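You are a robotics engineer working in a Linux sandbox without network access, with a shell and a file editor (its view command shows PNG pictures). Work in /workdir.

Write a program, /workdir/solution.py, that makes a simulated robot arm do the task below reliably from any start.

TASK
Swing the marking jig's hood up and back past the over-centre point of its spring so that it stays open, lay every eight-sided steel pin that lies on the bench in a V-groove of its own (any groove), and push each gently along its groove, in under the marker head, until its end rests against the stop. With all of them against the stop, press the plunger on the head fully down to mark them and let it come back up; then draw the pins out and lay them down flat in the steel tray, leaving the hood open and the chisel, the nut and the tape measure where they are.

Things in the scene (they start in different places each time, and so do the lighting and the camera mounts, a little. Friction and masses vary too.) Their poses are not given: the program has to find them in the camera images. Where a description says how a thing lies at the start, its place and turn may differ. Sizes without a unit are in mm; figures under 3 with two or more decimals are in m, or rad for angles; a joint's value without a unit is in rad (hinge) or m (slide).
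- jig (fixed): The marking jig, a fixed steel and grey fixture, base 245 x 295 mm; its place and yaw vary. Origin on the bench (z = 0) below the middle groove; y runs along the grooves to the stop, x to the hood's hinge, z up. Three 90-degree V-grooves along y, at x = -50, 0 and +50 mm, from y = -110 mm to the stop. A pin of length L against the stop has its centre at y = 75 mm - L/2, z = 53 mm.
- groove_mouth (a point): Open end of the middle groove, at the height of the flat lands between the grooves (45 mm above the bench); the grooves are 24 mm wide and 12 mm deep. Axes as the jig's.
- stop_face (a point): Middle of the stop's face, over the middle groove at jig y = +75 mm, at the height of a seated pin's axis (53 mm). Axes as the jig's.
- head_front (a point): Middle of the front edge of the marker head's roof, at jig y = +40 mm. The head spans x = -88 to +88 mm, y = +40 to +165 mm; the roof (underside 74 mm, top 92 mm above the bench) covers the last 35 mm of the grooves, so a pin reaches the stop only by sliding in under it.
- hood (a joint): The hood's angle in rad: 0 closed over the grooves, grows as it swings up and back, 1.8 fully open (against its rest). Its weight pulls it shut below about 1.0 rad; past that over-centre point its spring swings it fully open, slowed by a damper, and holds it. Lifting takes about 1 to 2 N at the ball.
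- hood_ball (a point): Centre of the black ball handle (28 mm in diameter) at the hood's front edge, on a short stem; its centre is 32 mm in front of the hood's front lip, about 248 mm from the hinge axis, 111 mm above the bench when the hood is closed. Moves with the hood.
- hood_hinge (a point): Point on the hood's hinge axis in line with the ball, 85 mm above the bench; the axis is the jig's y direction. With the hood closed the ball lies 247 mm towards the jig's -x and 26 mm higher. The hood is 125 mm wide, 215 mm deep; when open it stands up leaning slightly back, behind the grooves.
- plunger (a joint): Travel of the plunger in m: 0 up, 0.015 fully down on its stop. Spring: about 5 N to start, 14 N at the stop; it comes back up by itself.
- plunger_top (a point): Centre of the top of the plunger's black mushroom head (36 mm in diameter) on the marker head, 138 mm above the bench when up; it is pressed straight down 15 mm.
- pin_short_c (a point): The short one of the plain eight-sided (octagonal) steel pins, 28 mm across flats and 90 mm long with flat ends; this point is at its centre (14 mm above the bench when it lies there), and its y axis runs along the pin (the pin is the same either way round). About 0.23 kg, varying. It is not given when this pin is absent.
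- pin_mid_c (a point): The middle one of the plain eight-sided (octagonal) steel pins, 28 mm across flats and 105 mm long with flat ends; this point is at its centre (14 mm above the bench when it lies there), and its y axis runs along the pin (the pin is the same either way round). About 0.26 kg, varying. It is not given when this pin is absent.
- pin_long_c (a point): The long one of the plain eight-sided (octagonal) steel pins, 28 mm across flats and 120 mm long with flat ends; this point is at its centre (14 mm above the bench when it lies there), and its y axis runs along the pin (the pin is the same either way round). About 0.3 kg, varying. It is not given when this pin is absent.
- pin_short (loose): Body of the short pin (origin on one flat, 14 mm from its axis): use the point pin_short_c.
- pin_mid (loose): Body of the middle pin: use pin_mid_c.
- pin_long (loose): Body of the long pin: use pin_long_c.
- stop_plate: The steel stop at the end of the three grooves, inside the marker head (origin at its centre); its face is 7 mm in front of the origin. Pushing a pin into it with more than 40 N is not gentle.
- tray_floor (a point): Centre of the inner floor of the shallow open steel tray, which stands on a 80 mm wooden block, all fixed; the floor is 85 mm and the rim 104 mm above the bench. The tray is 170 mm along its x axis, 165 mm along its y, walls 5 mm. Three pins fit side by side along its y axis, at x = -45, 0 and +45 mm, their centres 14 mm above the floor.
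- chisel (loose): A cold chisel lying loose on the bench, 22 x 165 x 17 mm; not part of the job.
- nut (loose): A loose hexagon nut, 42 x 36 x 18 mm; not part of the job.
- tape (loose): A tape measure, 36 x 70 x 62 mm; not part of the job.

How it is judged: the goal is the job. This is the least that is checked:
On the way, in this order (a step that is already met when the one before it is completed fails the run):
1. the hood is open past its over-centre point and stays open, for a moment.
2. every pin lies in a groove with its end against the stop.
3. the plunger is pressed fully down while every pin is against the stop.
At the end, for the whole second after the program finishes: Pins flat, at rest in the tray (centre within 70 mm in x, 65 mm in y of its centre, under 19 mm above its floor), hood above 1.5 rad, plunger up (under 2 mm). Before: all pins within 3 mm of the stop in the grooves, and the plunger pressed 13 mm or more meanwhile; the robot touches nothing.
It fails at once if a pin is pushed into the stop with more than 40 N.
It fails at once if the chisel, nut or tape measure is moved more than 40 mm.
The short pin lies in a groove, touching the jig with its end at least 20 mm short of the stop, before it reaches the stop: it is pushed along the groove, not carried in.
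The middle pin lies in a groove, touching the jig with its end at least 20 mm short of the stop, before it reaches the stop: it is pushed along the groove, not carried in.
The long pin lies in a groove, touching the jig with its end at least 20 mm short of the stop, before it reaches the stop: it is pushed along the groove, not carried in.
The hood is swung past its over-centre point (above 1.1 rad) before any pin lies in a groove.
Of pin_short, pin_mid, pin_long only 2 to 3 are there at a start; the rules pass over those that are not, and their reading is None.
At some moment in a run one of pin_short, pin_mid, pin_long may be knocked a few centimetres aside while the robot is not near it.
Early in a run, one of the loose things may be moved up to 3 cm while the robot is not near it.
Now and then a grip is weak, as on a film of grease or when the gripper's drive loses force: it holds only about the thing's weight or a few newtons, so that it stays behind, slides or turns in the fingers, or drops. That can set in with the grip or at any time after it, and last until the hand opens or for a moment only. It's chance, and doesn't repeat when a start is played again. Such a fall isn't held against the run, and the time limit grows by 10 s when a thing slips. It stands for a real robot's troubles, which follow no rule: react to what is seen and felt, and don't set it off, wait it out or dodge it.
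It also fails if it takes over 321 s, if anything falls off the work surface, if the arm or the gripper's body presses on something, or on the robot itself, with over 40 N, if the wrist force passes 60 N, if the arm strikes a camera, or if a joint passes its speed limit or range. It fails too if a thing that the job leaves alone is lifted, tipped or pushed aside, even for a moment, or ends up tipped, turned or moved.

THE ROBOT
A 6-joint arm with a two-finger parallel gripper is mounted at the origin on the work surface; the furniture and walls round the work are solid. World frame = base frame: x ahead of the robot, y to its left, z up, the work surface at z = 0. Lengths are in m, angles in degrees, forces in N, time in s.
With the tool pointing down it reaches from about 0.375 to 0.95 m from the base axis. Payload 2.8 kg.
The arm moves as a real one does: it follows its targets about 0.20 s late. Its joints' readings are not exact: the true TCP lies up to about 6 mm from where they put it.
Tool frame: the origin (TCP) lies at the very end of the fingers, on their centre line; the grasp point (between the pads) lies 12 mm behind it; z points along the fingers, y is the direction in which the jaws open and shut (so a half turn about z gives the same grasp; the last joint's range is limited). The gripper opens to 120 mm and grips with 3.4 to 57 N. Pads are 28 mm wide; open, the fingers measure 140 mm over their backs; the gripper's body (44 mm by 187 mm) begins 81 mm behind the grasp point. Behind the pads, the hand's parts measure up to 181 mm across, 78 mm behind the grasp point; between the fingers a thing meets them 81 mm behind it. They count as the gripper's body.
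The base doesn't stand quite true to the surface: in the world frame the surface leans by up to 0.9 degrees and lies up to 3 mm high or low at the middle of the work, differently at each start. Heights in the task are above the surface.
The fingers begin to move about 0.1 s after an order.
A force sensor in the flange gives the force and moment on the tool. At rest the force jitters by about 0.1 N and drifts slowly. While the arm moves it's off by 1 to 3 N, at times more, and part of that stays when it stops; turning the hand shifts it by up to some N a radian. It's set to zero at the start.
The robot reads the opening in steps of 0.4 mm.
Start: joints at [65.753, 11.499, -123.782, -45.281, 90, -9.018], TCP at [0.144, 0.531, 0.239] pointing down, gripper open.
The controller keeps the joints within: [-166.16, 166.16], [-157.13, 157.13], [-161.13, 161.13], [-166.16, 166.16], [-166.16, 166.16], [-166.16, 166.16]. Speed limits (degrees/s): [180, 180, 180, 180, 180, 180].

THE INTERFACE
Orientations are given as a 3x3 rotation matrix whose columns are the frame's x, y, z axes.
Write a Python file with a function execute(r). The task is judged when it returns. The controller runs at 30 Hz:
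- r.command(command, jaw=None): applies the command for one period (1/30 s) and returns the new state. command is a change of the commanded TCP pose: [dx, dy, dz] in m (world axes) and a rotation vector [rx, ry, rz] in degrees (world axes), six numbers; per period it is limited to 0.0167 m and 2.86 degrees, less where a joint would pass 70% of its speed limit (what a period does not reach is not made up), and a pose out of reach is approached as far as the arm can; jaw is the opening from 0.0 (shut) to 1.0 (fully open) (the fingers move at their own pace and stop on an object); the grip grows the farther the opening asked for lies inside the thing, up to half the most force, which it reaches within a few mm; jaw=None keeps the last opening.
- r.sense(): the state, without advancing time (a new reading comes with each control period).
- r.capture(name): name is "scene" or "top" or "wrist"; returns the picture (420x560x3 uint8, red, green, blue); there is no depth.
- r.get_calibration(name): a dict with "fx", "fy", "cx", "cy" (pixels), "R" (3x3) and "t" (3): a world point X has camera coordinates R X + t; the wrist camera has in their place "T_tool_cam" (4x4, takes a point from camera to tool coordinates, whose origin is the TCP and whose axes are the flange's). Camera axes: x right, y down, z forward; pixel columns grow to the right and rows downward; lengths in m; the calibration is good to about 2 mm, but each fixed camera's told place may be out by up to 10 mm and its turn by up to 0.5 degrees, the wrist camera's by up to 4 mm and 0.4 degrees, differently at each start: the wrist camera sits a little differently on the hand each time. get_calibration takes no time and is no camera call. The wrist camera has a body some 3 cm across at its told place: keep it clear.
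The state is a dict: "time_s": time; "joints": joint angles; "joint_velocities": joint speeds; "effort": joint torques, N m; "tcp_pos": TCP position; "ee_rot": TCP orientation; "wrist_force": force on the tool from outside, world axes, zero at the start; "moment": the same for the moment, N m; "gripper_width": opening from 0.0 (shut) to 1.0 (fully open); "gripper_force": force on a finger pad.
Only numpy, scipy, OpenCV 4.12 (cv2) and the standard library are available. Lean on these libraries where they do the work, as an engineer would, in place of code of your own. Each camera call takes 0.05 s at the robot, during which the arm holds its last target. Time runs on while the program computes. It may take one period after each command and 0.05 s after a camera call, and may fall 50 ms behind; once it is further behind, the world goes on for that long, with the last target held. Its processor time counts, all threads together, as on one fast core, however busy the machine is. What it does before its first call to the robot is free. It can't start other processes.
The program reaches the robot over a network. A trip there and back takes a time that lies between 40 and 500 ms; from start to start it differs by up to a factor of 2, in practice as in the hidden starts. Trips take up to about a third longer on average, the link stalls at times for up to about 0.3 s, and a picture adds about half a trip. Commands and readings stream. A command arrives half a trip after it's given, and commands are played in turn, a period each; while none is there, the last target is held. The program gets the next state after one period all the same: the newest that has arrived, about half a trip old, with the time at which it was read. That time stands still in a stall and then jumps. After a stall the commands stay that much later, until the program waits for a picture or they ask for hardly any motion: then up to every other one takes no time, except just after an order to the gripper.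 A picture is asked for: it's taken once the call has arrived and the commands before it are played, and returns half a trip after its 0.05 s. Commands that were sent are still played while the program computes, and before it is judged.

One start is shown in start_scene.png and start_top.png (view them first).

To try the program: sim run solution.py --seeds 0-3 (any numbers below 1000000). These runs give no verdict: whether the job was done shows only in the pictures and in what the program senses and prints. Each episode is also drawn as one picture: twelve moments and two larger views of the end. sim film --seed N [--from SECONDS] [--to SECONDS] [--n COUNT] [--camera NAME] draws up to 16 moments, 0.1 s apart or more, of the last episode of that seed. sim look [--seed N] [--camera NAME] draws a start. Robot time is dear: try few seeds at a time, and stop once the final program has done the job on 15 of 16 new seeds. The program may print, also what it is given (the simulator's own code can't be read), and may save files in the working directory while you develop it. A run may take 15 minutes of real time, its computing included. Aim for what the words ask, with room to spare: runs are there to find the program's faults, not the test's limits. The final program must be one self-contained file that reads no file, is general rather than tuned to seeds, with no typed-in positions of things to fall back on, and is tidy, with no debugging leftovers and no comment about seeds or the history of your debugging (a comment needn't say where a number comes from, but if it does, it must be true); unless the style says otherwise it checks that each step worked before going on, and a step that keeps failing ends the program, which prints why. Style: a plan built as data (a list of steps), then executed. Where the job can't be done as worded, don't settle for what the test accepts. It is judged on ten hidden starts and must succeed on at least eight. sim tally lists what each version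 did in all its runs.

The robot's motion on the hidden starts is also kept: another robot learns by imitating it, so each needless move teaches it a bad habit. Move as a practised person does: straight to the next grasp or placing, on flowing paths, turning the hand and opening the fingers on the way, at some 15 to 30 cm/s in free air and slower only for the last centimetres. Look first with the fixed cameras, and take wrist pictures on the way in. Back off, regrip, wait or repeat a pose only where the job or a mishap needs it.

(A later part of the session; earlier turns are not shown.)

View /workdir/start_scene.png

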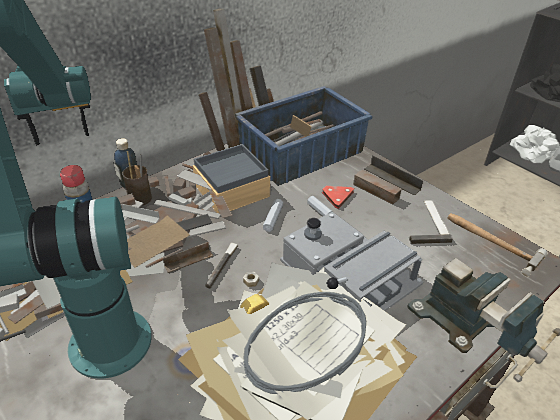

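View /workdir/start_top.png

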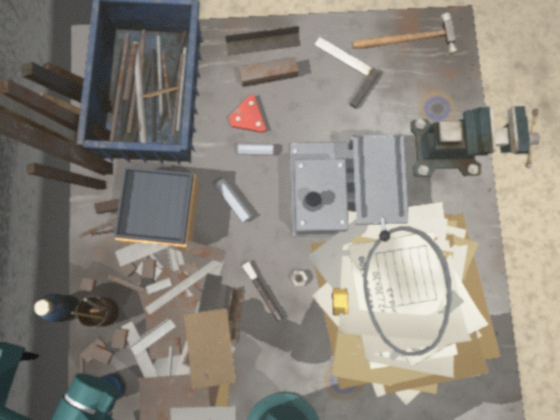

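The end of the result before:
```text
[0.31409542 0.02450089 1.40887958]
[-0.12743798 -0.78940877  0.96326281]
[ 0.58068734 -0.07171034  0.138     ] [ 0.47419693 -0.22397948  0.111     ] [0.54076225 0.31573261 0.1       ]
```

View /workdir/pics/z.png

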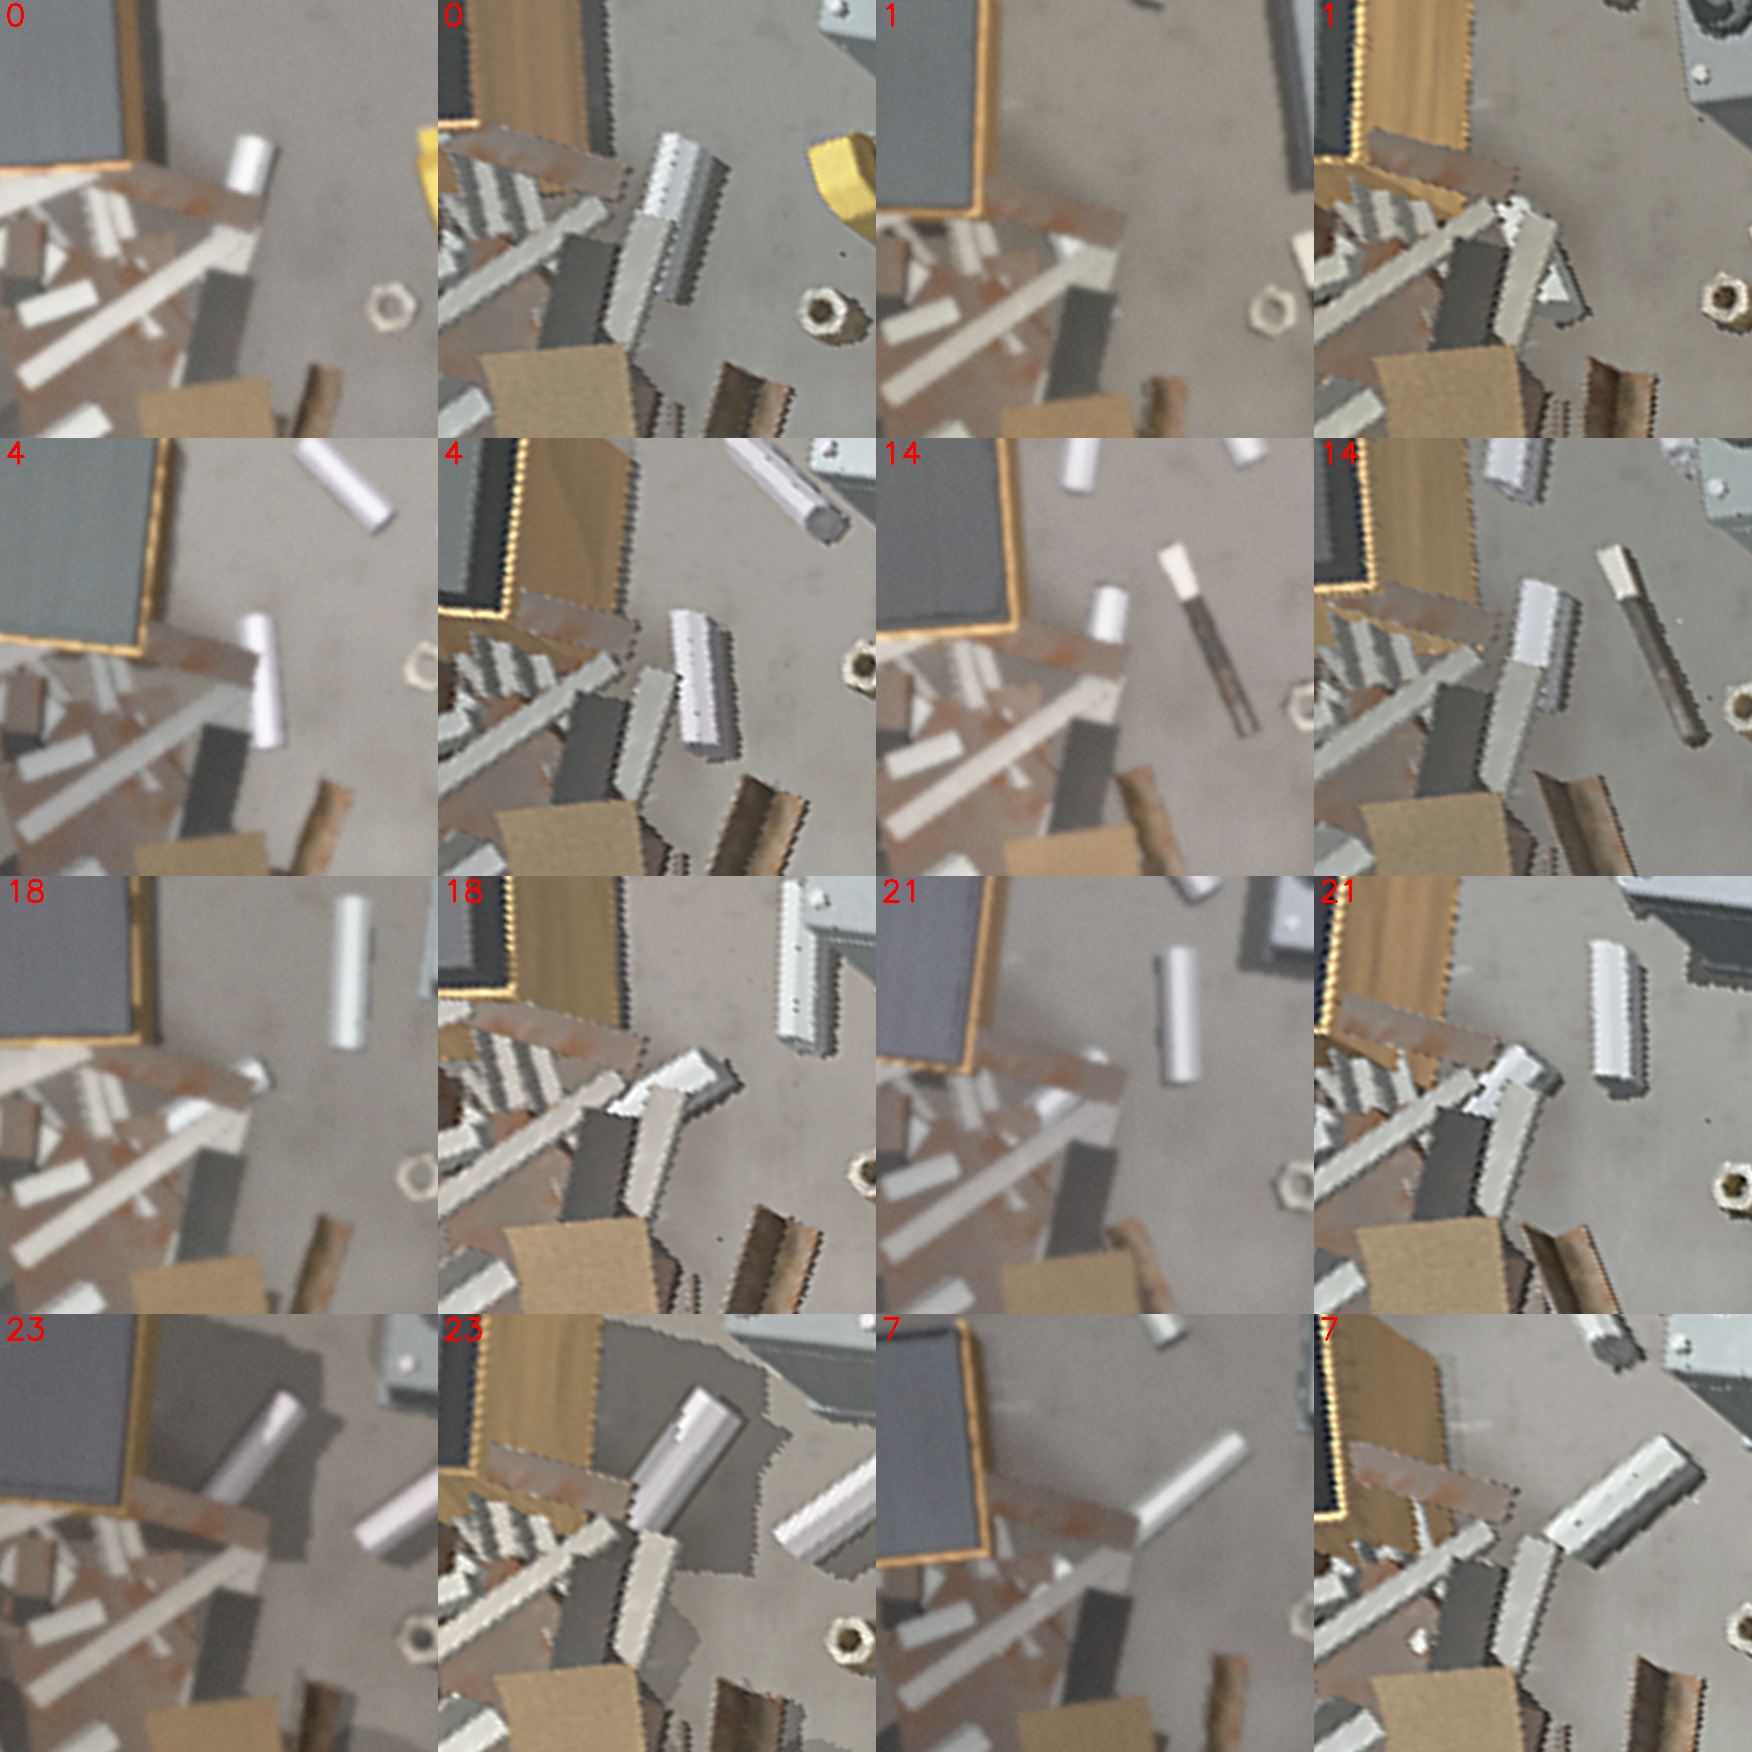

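```bash
cd /workdir; cat > dev/xlib.py <<'E'
import numpy as np, pickle, time, os
from scipy.spatial.transform import Rotation as Ro
def down(yaw,pitch=0,roll=0):
    R=Ro.from_euler('z',yaw,degrees=True).as_matrix()@np.diag([1,-1,-1.])
    return R@Ro.from_euler('yx',[pitch,roll],degrees=True).as_matrix()
class A:
    def __init__(s,r):
        s.r=r; s.s=r.sense(); s.p=np.array([0.144,0.531,0.239]); s.R=down(74.771); s.log=[]; s.pics=[]
    def step(s,p,R,jaw=None):
        d=np.r_[p-s.p,Ro.from_matrix(R@s.R.T).as_rotvec(degrees=True)]
        s.s=s.r.command(d,jaw); s.p=p; s.R=R; s.log.append((p,R,jaw,s.s))
    def move(s,p,R=None,v=0.2,jaw=None):
        p=np.array(p,float); R=s.R if R is None else R
        p0,R0=s.p,s.R; w=Ro.from_matrix(R@R0.T).as_rotvec()
        T=max(np.linalg.norm(p-p0)/v,np.degrees(np.linalg.norm(w))/42,0.4); n=int(T*30)+1
        for i in range(1,n+1):
            u=i/n; u=u**3*(10-15*u+6*u*u)
            s.step(p0+(p-p0)*u,Ro.from_rotvec(w*u).as_matrix()@R0,jaw)
    def wait(s,t,jaw=None):
        for i in range(int(t*30)): s.step(s.p,s.R,jaw)
    def pic(s,n='wrist',w=0.6):
        s.wait(w); im=s.r.capture(n); st=s.r.sense(); c=dict(s.r.get_calibration(n))
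        if n=='wrist':
            T=np.eye(4); T[:3,:3]=st['ee_rot']; T[:3,3]=st['tcp_pos']; T=np.linalg.inv(T@c['T_tool_cam']); c['R']=T[:3,:3]; c['t']=T[:3,3]
        s.pics.append((n,im,c,st)); return im,c
    def dump(s,name): pickle.dump((s.log,s.pics),open('/workdir/data/%s.pkl'%name,'wb'))
E
cat dev/xlib.py > dev/x1.py; cat >> dev/x1.py <<'E'
def execute(r):
    a=A(r); a.pic('top',0.5); a.pic('scene',0); a.pic(w=0)
    a.move([0.40,0.22,0.22],down(20)); a.pic()
    a.move([0.42,0.2,0.14],down(-20,-25)); a.pic()
    a.move([0.42,0.14,0.12],down(-50,-30)); a.pic()
    a.move([0.50,0.10,0.22],down(0)); a.pic()
    a.move([0.58,-0.15,0.25],down(0)); a.pic()
    a.move([0.48,-0.2,0.18],down(0),jaw=0.4); a.pic()
    a.move([0.58,-0.2,0.2],down(-90),jaw=0.0); a.pic()
    a.move([0.60,-0.25,0.15],down(-90,-25),jaw=0.33); a.pic()
    a.dump('x1')
E
sim run dev/x1.py --seeds 7; cd dev; python3 - <<'E'
from util import *
log,pics=pickle.load(open('../data/x1.pkl','rb'))
save('z',grid([p[1] for p in pics[2:]],3))
np.set_printoptions(precision=4,suppress=True,linewidth=200)
from scipy.spatial.transform import Rotation as Ro
for p,R,j,s in log[::12]: print('%.2f'%s['time_s'],p,(s['tcp_pos']-p)*1000,Ro.from_matrix(s['ee_rot']@R.T).as_rotvec(degrees=True).round(2),s['joints'].round(1),s['wrist_force'].round(1),round(s['gripper_width'],3))
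E
```

View /workdir/pics/z.png

```text
seed 7: ran (19.68 s)
  peaks (forces smoothed over 0.04 s; joint_speed as a share of its limit): {'wrist_N': 2.1, 'joint_speed': 0.45}
seed 7 drawn, picture: /workdir/pics/film_27_7.png
1 run
0.00 [0.144 0.531 0.239] [-1.3151 -4.3554 -4.5298] [-0.59  0.27 -0.  ] [  65.7   11.5 -124.2  -45.    90.    -9. ] [0. 0. 0.] 1.0
0.36 [0.144 0.531 0.239] [-1.2979 -4.288  -4.4233] [-0.58  0.26 -0.  ] [  65.7   11.5 -124.2  -45.    90.    -9. ] [-0.1  0.8  0.2] 1.0
1.57 [0.1527 0.5204 0.2384] [-9.9849  6.259  -3.7762] [-0.58  0.27  1.85] [  65.7   11.5 -124.2  -45.    90.    -9. ] [-0.1  0.7  0.3] 1.0
1.97 [0.2085 0.4526 0.2342] [-48.6952  58.5149   2.9257] [-0.08  0.06 10.46] [  63.4   10.  -126.   -45.9   90.    -8.1] [ 0.9  0.8 -0.5] 1.0
2.36 [0.2993 0.3423 0.2275] [-76.3068  94.2367   5.7588] [-0.    0.01 16.64] [  52.8    4.9 -133.1  -48.    90.    -5.4] [ 0.1  1.  -0.2] 1.0
2.77 [0.3746 0.2509 0.2219] [-61.1901  76.5725   5.0192] [ 0.02 -0.05 13.46] [  35.3    1.  -138.9  -50.    90.    -3.6] [ 1.4 -1.2  0.2] 1.0
3.17 [0.3997 0.2203 0.22  ] [-20.208   23.7812   3.9889] [ 0.1  -0.31  4.29] [  21.7    1.2 -139.7  -51.2   90.    -2.6] [ 1.3 -1.6 -0.2] 1.0
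3.57 [0.4  0.22 0.22] [-1.292   0.4439 -0.3339] [-0.    0.    0.19] [  18.     2.5 -139.1  -51.6   90.    -2.2] [-0.8 -0.6  0.2] 1.0
4.24 [0.4001 0.2199 0.2195] [ 0.2841 -0.1646 -0.0378] [-0.   -0.15  0.24] [  17.9    2.6 -139.   -51.6   90.    -2.1] [-0.8 -1.8 -0.3] 1.0
4.64 [0.4078 0.2122 0.1887] [-4.6464  7.103  29.124 ] [ 0.02 -9.33 13.64] [  17.6    3.2 -138.3  -50.9   90.3   -0.7] [-1.  -0.7  1. ] 1.0
5.04 [0.4187 0.2013 0.145 ] [-6.4768  8.9148 35.7223] [  0.05 -11.75  17.55] [  13.7    9.7 -131.9  -40.5   94.9   12.6] [ 0.1 -1.4  0.5] 1.0
5.43 [0.42 0.2  0.14] [1.2259 0.0874 3.2725] [-0.07 -1.69  2.29] [   9.1   17.2 -126.   -32.3  100.7   24.7] [ 0.1 -2.3 -0.3] 1.0
5.84 [0.42 0.2  0.14] [ 0.6831 -0.1973 -0.2284] [-0.01 -0.09  0.06] [   8.6   17.9 -125.4  -31.1  101.6   26.3] [-0.2 -2.3  0.3] 1.0
6.52 [0.42 0.17 0.13] [ 0.9479 29.2431  9.6585] [-1.39 -2.02 14.55] [   8.4   17.9 -125.4  -31.1  101.8   26.5] [-0.7 -2.1  0.3] 1.0
6.92 [0.42 0.14 0.12] [ 2.4531 20.7245  7.5799] [-1.14 -1.5  10.79] [   0.3   18.1 -130.   -35.8  107.6   35.9] [-1.  -3.7 -0.7] 1.0
7.32 [0.42 0.14 0.12] [1.3088 0.1368 0.1898] [-0.05 -0.06  0.32] [  -4.3   18.4 -133.1  -39.6  110.8   41.3] [-1.  -2.  -0.2] 1.0
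7.99 [0.4228 0.1386 0.1235] [-2.3719  1.1359 -4.0324] [ 0.46  1.   -1.73] [  -4.4   18.5 -133.4  -39.8  110.9   41.4] [-1.4 -2.4  0.4] 1.0
8.39 [0.4529 0.1235 0.1611] [-28.1165  11.2022 -36.9804] [  4.39   9.53 -16.41] [  -4.    17.7 -132.9  -39.7  109.    38.5] [-2.7 -2.1 -2. ] 1.0
8.79 [0.4907 0.1047 0.2084] [-34.9371  13.936  -44.6488] [  5.32  11.64 -19.5 ] [  -0.9   13.2 -130.7  -40.7   99.5   23.3] [-1.7 -2.1 -0.5] 1.0
9.19 [0.5  0.1  0.22] [ -5.972    2.1788 -10.9529] [ 1.48  2.73 -4.8 ] [   1.    10.  -130.6  -47.9   91.6    5.8] [ 0.4 -1.4  0.2] 1.0
9.59 [0.5  0.1  0.22] [ 0.374  -0.6469 -1.2384] [ 0.09  0.15 -0.21] [   1.5    9.4 -131.   -50.2   90.1    1.7] [-0.7 -0.9 -0. ] 1.0
10.27 [0.5032 0.0899 0.2212] [-2.796   9.8428 -1.7237] [0. 0. 0.] [   1.5    9.3 -131.1  -50.4   90.     1.5] [-0.4 -2.   0.1] 1.0
10.67 [ 0.5363 -0.0133  0.2336] [-30.9183  92.8668 -12.9835] [0.02 0.04 0.31] [  -0.8    9.3 -130.8  -50.    90.    -1.1] [-1.2 -0.3  0.1] 1.0
11.07 [ 0.5737 -0.1303  0.2476] [-29.6931  98.1075  -8.7173] [-0.11 -0.51  0.13] [ -12.5   10.8 -125.   -46.3   90.   -12.6] [-0.1 -0.7  0.2] 1.0
11.37 [ 0.58 -0.15  0.25] [-9.2549 32.2713 -1.0629] [-0.19 -0.47  0.01] [ -20.2   14.1 -118.4  -43.    90.   -20.2] [-0.8 -1.9 -0.4] 1.0
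11.87 [ 0.58 -0.15  0.25] [ 0.2296  0.6317 -0.3981] [-0.01 -0.02  0.05] [ -22.7   16.  -115.3  -41.3   90.   -22.8] [-1.1 -1.5 -0.1] 1.0
12.57 [ 0.5393 -0.1703  0.2215] [41.1088 19.9297 27.9946] [ 0.01 -0.01  0.01] [ -22.8   16.  -115.2  -41.2   90.   -22.8] [-0.2 -1.3 -0.1] 0.934
12.97 [ 0.48 -0.2   0.18] [42.0032 18.642  24.6452] [0.21 0.42 0.01] [ -28.1   16.  -125.   -50.5   90.   -28.1] [-0.7 -0.7  0.1] 0.402
13.37 [ 0.48 -0.2   0.18] [ 2.6602 -0.6863  1.4134] [-0.07 -0.04 -0.01] [ -32.1   16.2 -131.3  -57.6   90.   -32. ] [-0.2 -2.2  0.3] 0.399
14.03 [ 0.4811 -0.2     0.1802] [-0.6126 -0.4341 -0.6482] [-0.03  0.02  0.96] [ -32.2   16.3 -131.7  -57.9   90.   -32.2] [ 0.1 -2.   0.1] 0.399
14.43 [ 0.4953 -0.2     0.1831] [-15.1087  -0.2862  -4.8144] [ 0.06  0.14 11.34] [ -32.2   16.4 -131.6  -57.9   90.   -29.7] [-0.7 -2.1 -0.2] 0.003
14.83 [ 0.5257 -0.2     0.1891] [-28.5947  -2.8774  -6.8704] [-0.08 -0.03 23.21] [ -31.4   17.5 -129.   -56.6   90.   -13.5] [-1.2 -1.6 -0.5] 0.003
15.22 [ 0.5582 -0.2     0.1956] [-31.4373  -3.1006  -7.7988] [-0.06 -0.02 25.78] [ -29.9   19.4 -124.3  -53.8   90.    14.8] [-1.4 -2.4  0.2] 0.003
15.63 [ 0.5771 -0.2     0.1994] [-20.8294  -3.1861  -6.161 ] [-0.03  0.01 16.16] [ -28.4   21.5 -119.5  -51.    90.    42.9] [-2.8 -2.8 -0.2] 0.003
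16.02 [ 0.58 -0.2   0.2 ] [-6.0511 -3.314  -3.4668] [-0.03  0.02  2.97] [ -27.6   22.8 -116.6  -49.3   90.    59.4] [-3.5 -2.2  0.3] 0.003
16.43 [ 0.58 -0.2   0.2 ] [-0.4118 -1.0773 -1.1232] [-0.02  0.03  0.01] [ -27.2   23.  -115.7  -48.6   90.    62.8] [-2.8 -2.4 -0. ] 0.003
17.12 [ 0.5879 -0.2198  0.1802] [-7.4971 19.5862 19.158 ] [-9.9   0.02  0.  ] [ -27.1   23.  -115.6  -48.5   90.    62.9] [-3.  -2.3 -0.5] 0.022
17.52 [ 0.6  -0.25  0.15] [-5.5588 23.6187 18.6895] [-9.98  0.3   0.51] [ -33.3   29.  -107.1  -37.3  102.3   55.3] [-3.  -2.6 -1.5] 0.33
17.93 [ 0.6  -0.25  0.15] [ 0.9828  2.2424 -0.3699] [-0.29  0.08  0.16] [ -37.2   33.7 -100.5  -28.5  109.4   50. ] [-3.2 -1.4 -0.1] 0.33
```

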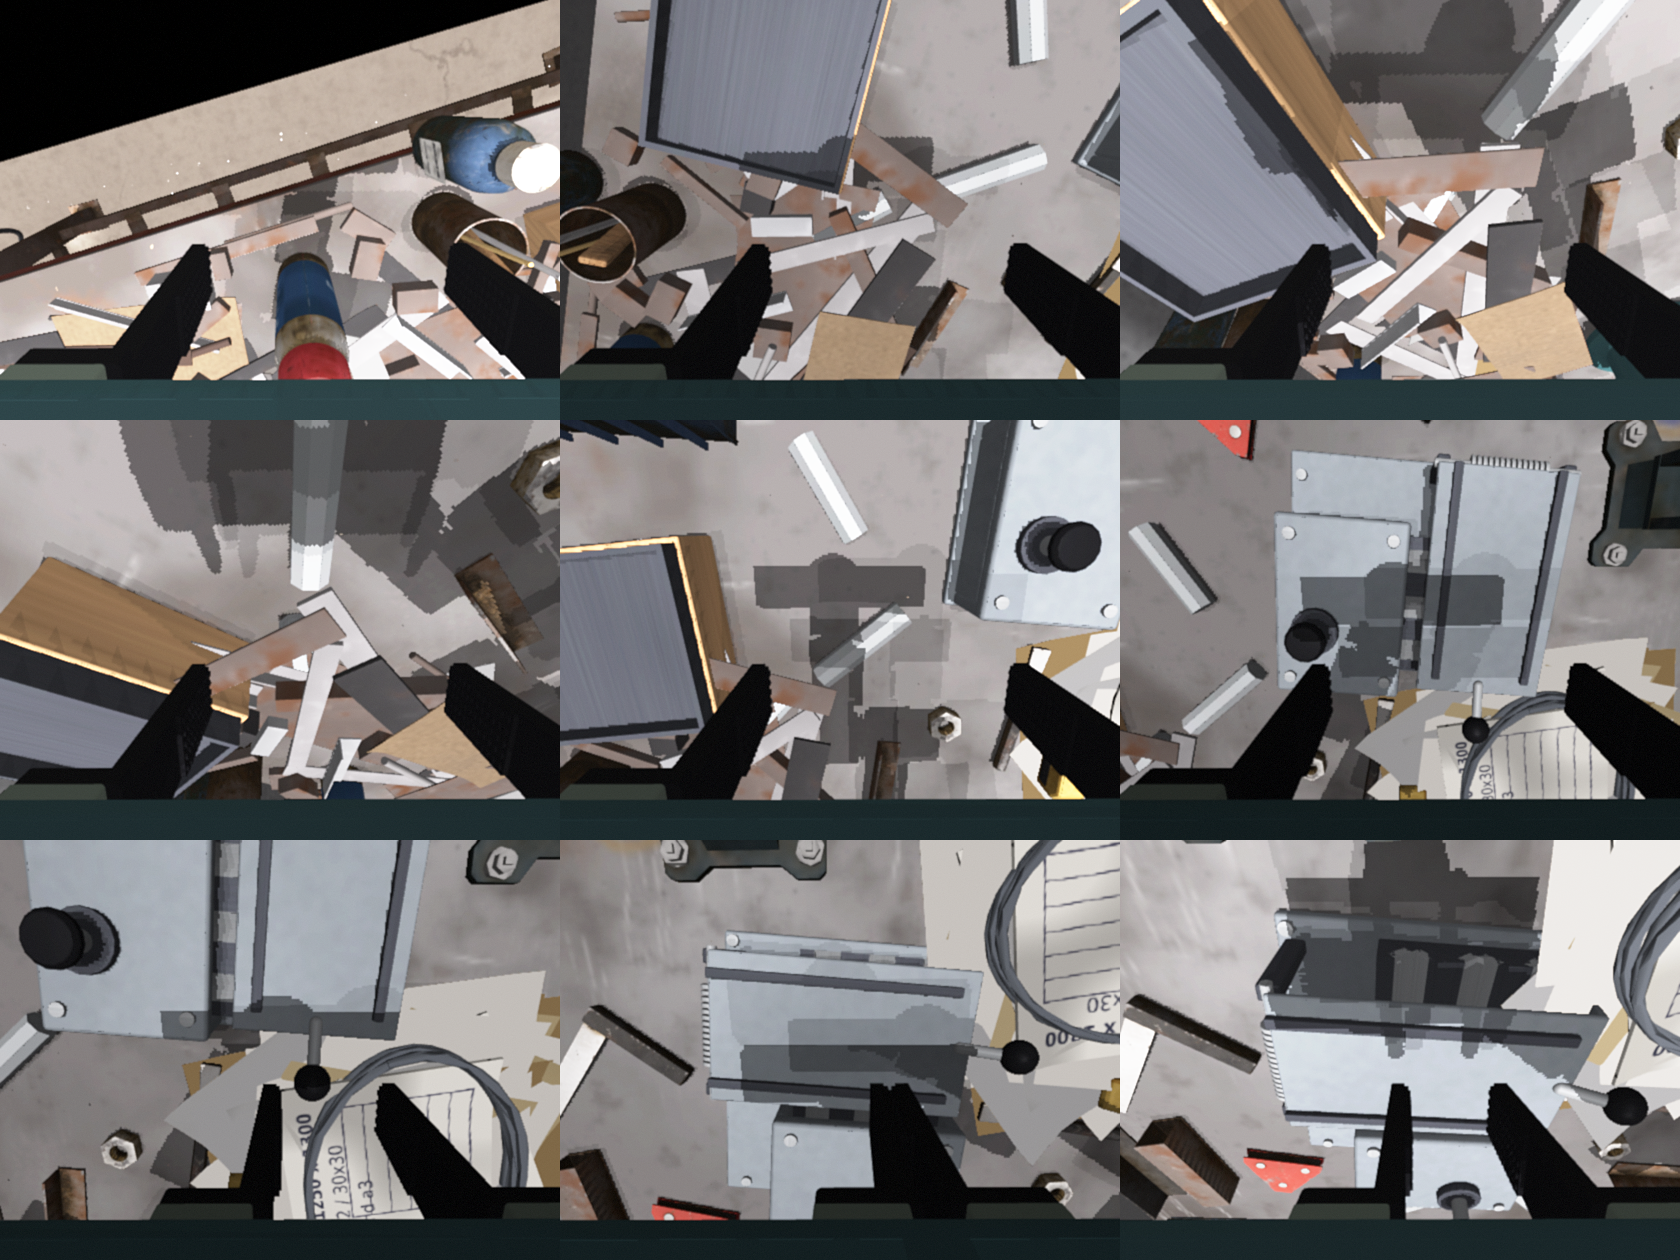

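```bash
cd /workdir/dev; python3 - <<'E'
from util import *
log,pics=pickle.load(open('../data/x1.pkl','rb'))
save('z',grid([cv2.resize(pics[i][1],None,fx=1.75,fy=1.75,interpolation=cv2.INTER_CUBIC) for i in (7,8,9,10)],2))
a=cv2.resize(pics[0][1][100:250,250:420],None,fx=6,fy=6,interpolation=cv2.INTER_CUBIC)
b=cv2.resize(pics[1][1][180:330,260:430],None,fx=6,fy=6,interpolation=cv2.INTER_CUBIC)
save('z2',np.hstack([a,b]))
E
```

View /workdir/pics/z.png

View /workdir/pics/z2.png

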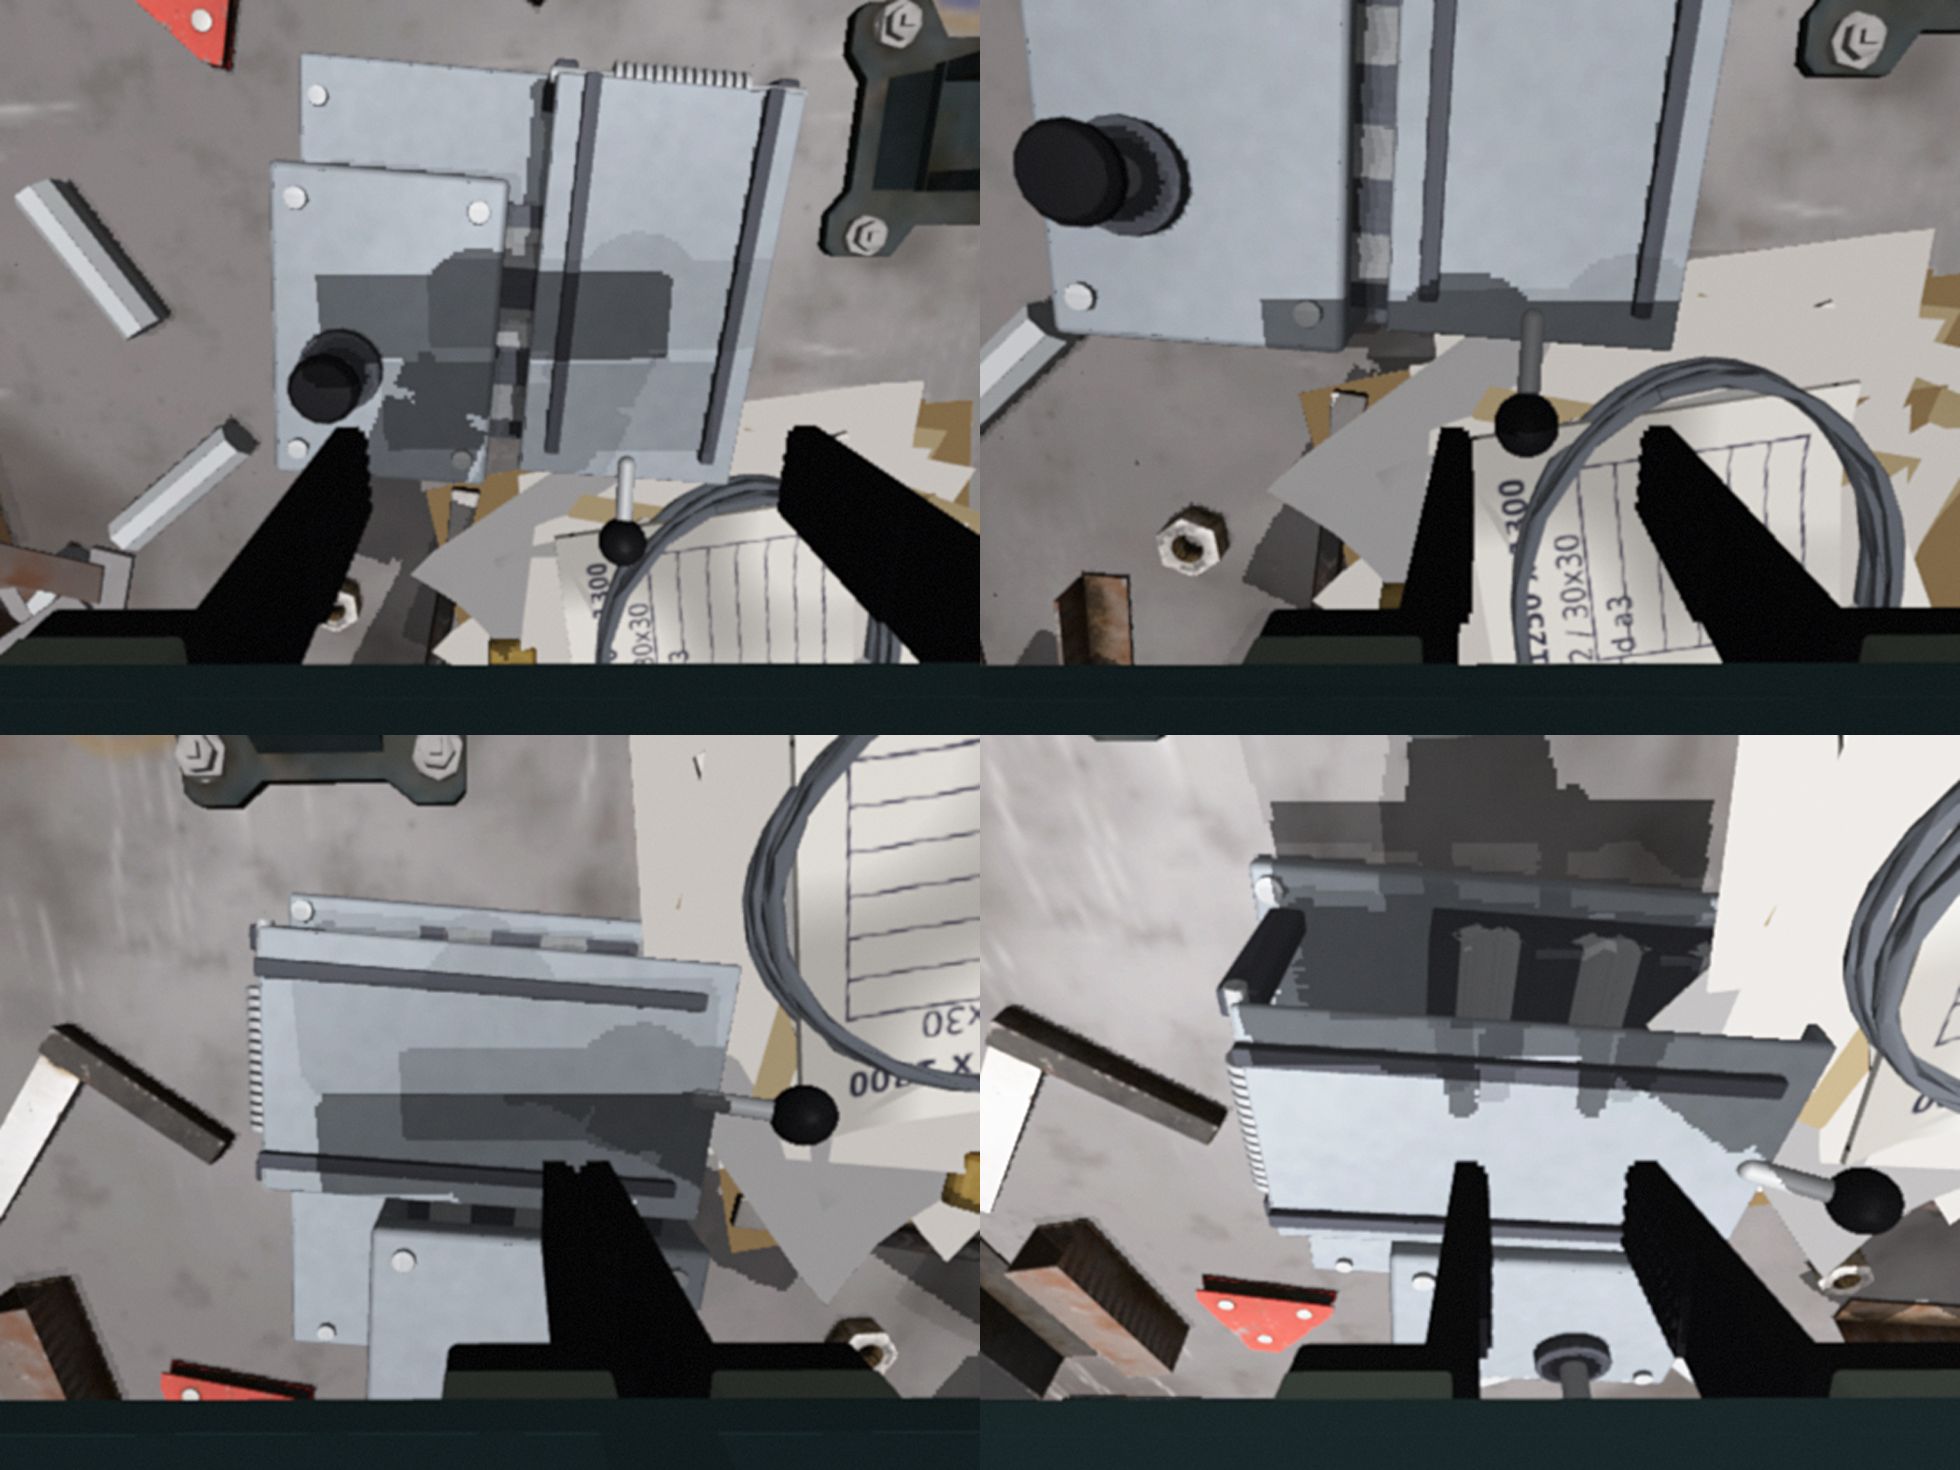

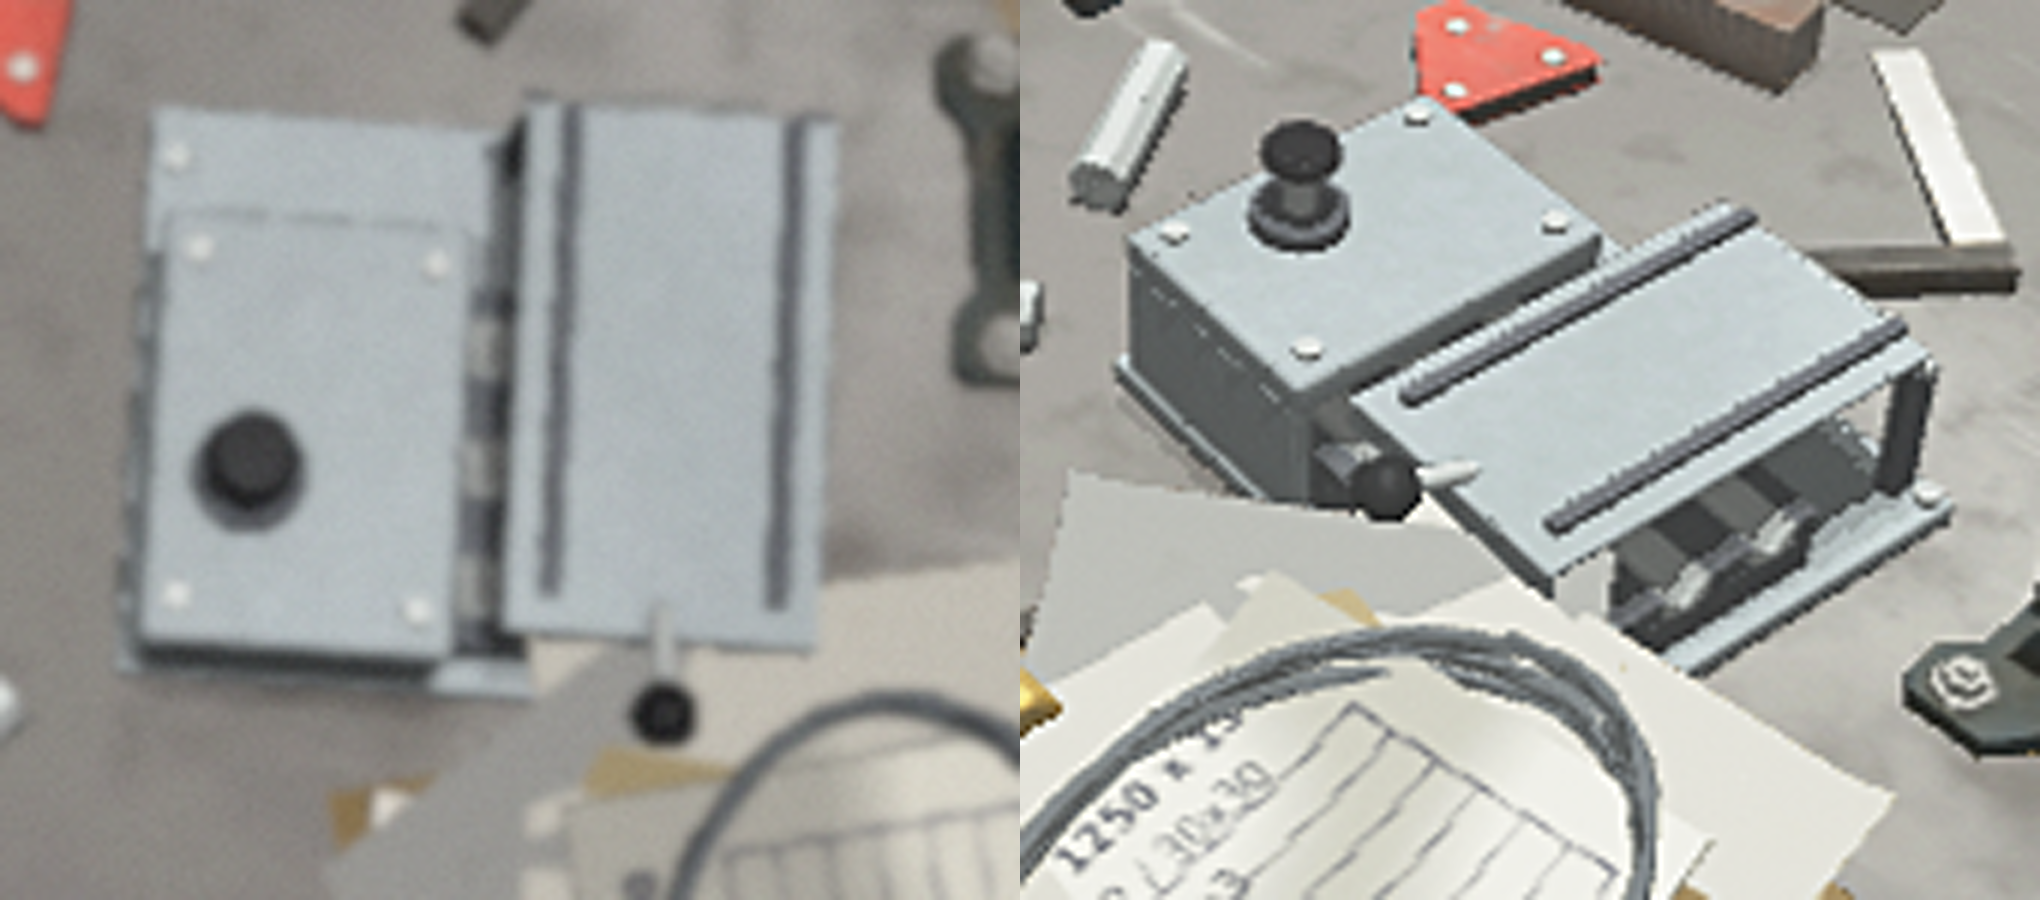

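```bash
cd /workdir/dev; cat > tri.py <<'E'
from util import *
from scipy.optimize import least_squares
log,pics=pickle.load(open('../data/x1.pkl','rb'))
def px(u,v):
    k=7+(u>=980)+2*(v>=735); return k,np.array([(u%980+.5)/1.75-.5,(v%735+.5)/1.75-.5])
F={'b++':[(294,197)],'b+-':[(479,212),(402,1261),(1423,1281)],'b-+':[(297,448),(1078,297)],'b--':[(461,460),(1307,314),(1643,1378)],
'ball':[(623,542),(1526,425),(805,1115),(1864,1200)],'pl':[(324,388),(1065,170)],'basebolt++':[(317,95),(326,1332),(1344,1265)],'basebolt+-':[(302,911),(1268,889)],
'base++':[(302,55),(294,1340)],'base+-':[(291,894),(1253,858)],'hood--':[(727,483),(1672,349),(741,966),(1835,1047)],'hood-+':[(521,470),(1388,332),(697,1218)],
'ribA-':[(706,463),(1641,317),(707,1002),(1786,1085)],'ribA+':[(776,90),(255,965),(1230,1052)],'ribB-':[(551,453),(1428,300),(675,1188)],'ribB+':[(592,73),(259,1162),(1268,1212)],
'head+-':[(507,180),(374,1230),(1392,1246)],'head-+':[(277,468),(1057,332)],'head--':[(486,482),(1344,349)],'hood+-':[(806,92),(255,925),(1238,1003)]}
P={}
for k,v in F.items():
    o=[px(*a) for a in v]
    if len(o)<2: P[k]=back(pics[o[0][0]][2],o[0][1],P.get('z',0.094)); continue
    r=least_squares(lambda X:np.concatenate([proj(pics[i][2],X)-u for i,u in o]),[.6,-.1,.05]); P[k]=r.x; print(k,r.x.round(4),np.abs(r.fun).max().round(1))
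ex=P['b+-']-P['b--']+P['ribA+']-P['ribA-']+P['ribB+']-P['ribB-']; a=np.arctan2(ex[1],ex[0]);print(np.degrees(a))
R=np.array([[np.cos(a),-np.sin(a),0],[np.sin(a),np.cos(a),0],[0,0,1]])
c=(P['b+-']+P['b-+'])/2; o=c-R@[0,.1025,0]; o[2]=0;print(o)
for k in P: print(k,((P[k]-o)@R*1000).round(1))
E
python3 tri.py
```

```text
b+- [ 0.6519 -0.1168  0.092 ] 2.2
b-+ [ 0.5184 -0.0108  0.0956] 0.7
b-- [ 0.5286 -0.1112  0.1337] 22.5
ball [ 0.4656 -0.1977  0.1048] 1.6
pl [ 0.5671 -0.0405  0.1347] 1.1
basebolt++ [ 0.7187 -0.017   0.0163] 2.0
basebolt+- [ 0.7155 -0.2885  0.0068] 0.7
base++ [ 0.74   -0.0103  0.017 ] 1.8
base+- [ 0.7231 -0.2981 -0.0033] 0.4
hood-- [ 0.4947 -0.2621  0.0871] 1.8
hood-+ [ 0.5025 -0.1385  0.0885] 1.8
ribA- [ 0.5091 -0.2468  0.0903] 1.7
ribA+ [ 0.711  -0.2634  0.092 ] 4.1
ribB- [ 0.5164 -0.1562  0.0923] 1.7
ribB+ [ 0.7183 -0.172   0.0919] 3.7
head+- [ 0.6677 -0.1304  0.0812] 2.0
head-+ [0.5026 0.0046 0.09  ] 1.2
head-- [ 0.4951 -0.1189  0.0917] 0.6
hood+- [ 0.7085 -0.2802  0.0869] 3.9
-4.116484324342327
[ 0.57777732 -0.16601457  0.        ]
b++ [ 69.1 149.3  94. ]
b+- [70.4 54.5 92. ]
b-+ [-70.4 150.5  95.6]
b-- [-53.   51.2 133.7]
ball [-109.6  -39.6  104.8]
pl [-19.7 124.4 134.7]
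basebolt++ [129.9 158.7  16.3]
basebolt+- [ 146.1 -112.3    6.8]
base++ [150.6 167.   17. ]
base+- [ 154.4 -121.3   -3.3]
hood-- [ -76.  -101.8   87.1]
hood-+ [-77.   22.1  88.5]
ribA- [-62.7 -85.5  90.3]
ribA+ [139.9 -87.6  92. ]
ribB- [-61.9   5.3  92.3]
ribB+ [140.6   4.1  91.9]
head+- [87.1 42.  81.2]
head-+ [-87.2 164.7  90. ]
head-- [-85.9  41.1  91.7]
hood+- [ 138.6 -104.5   86.9]
```

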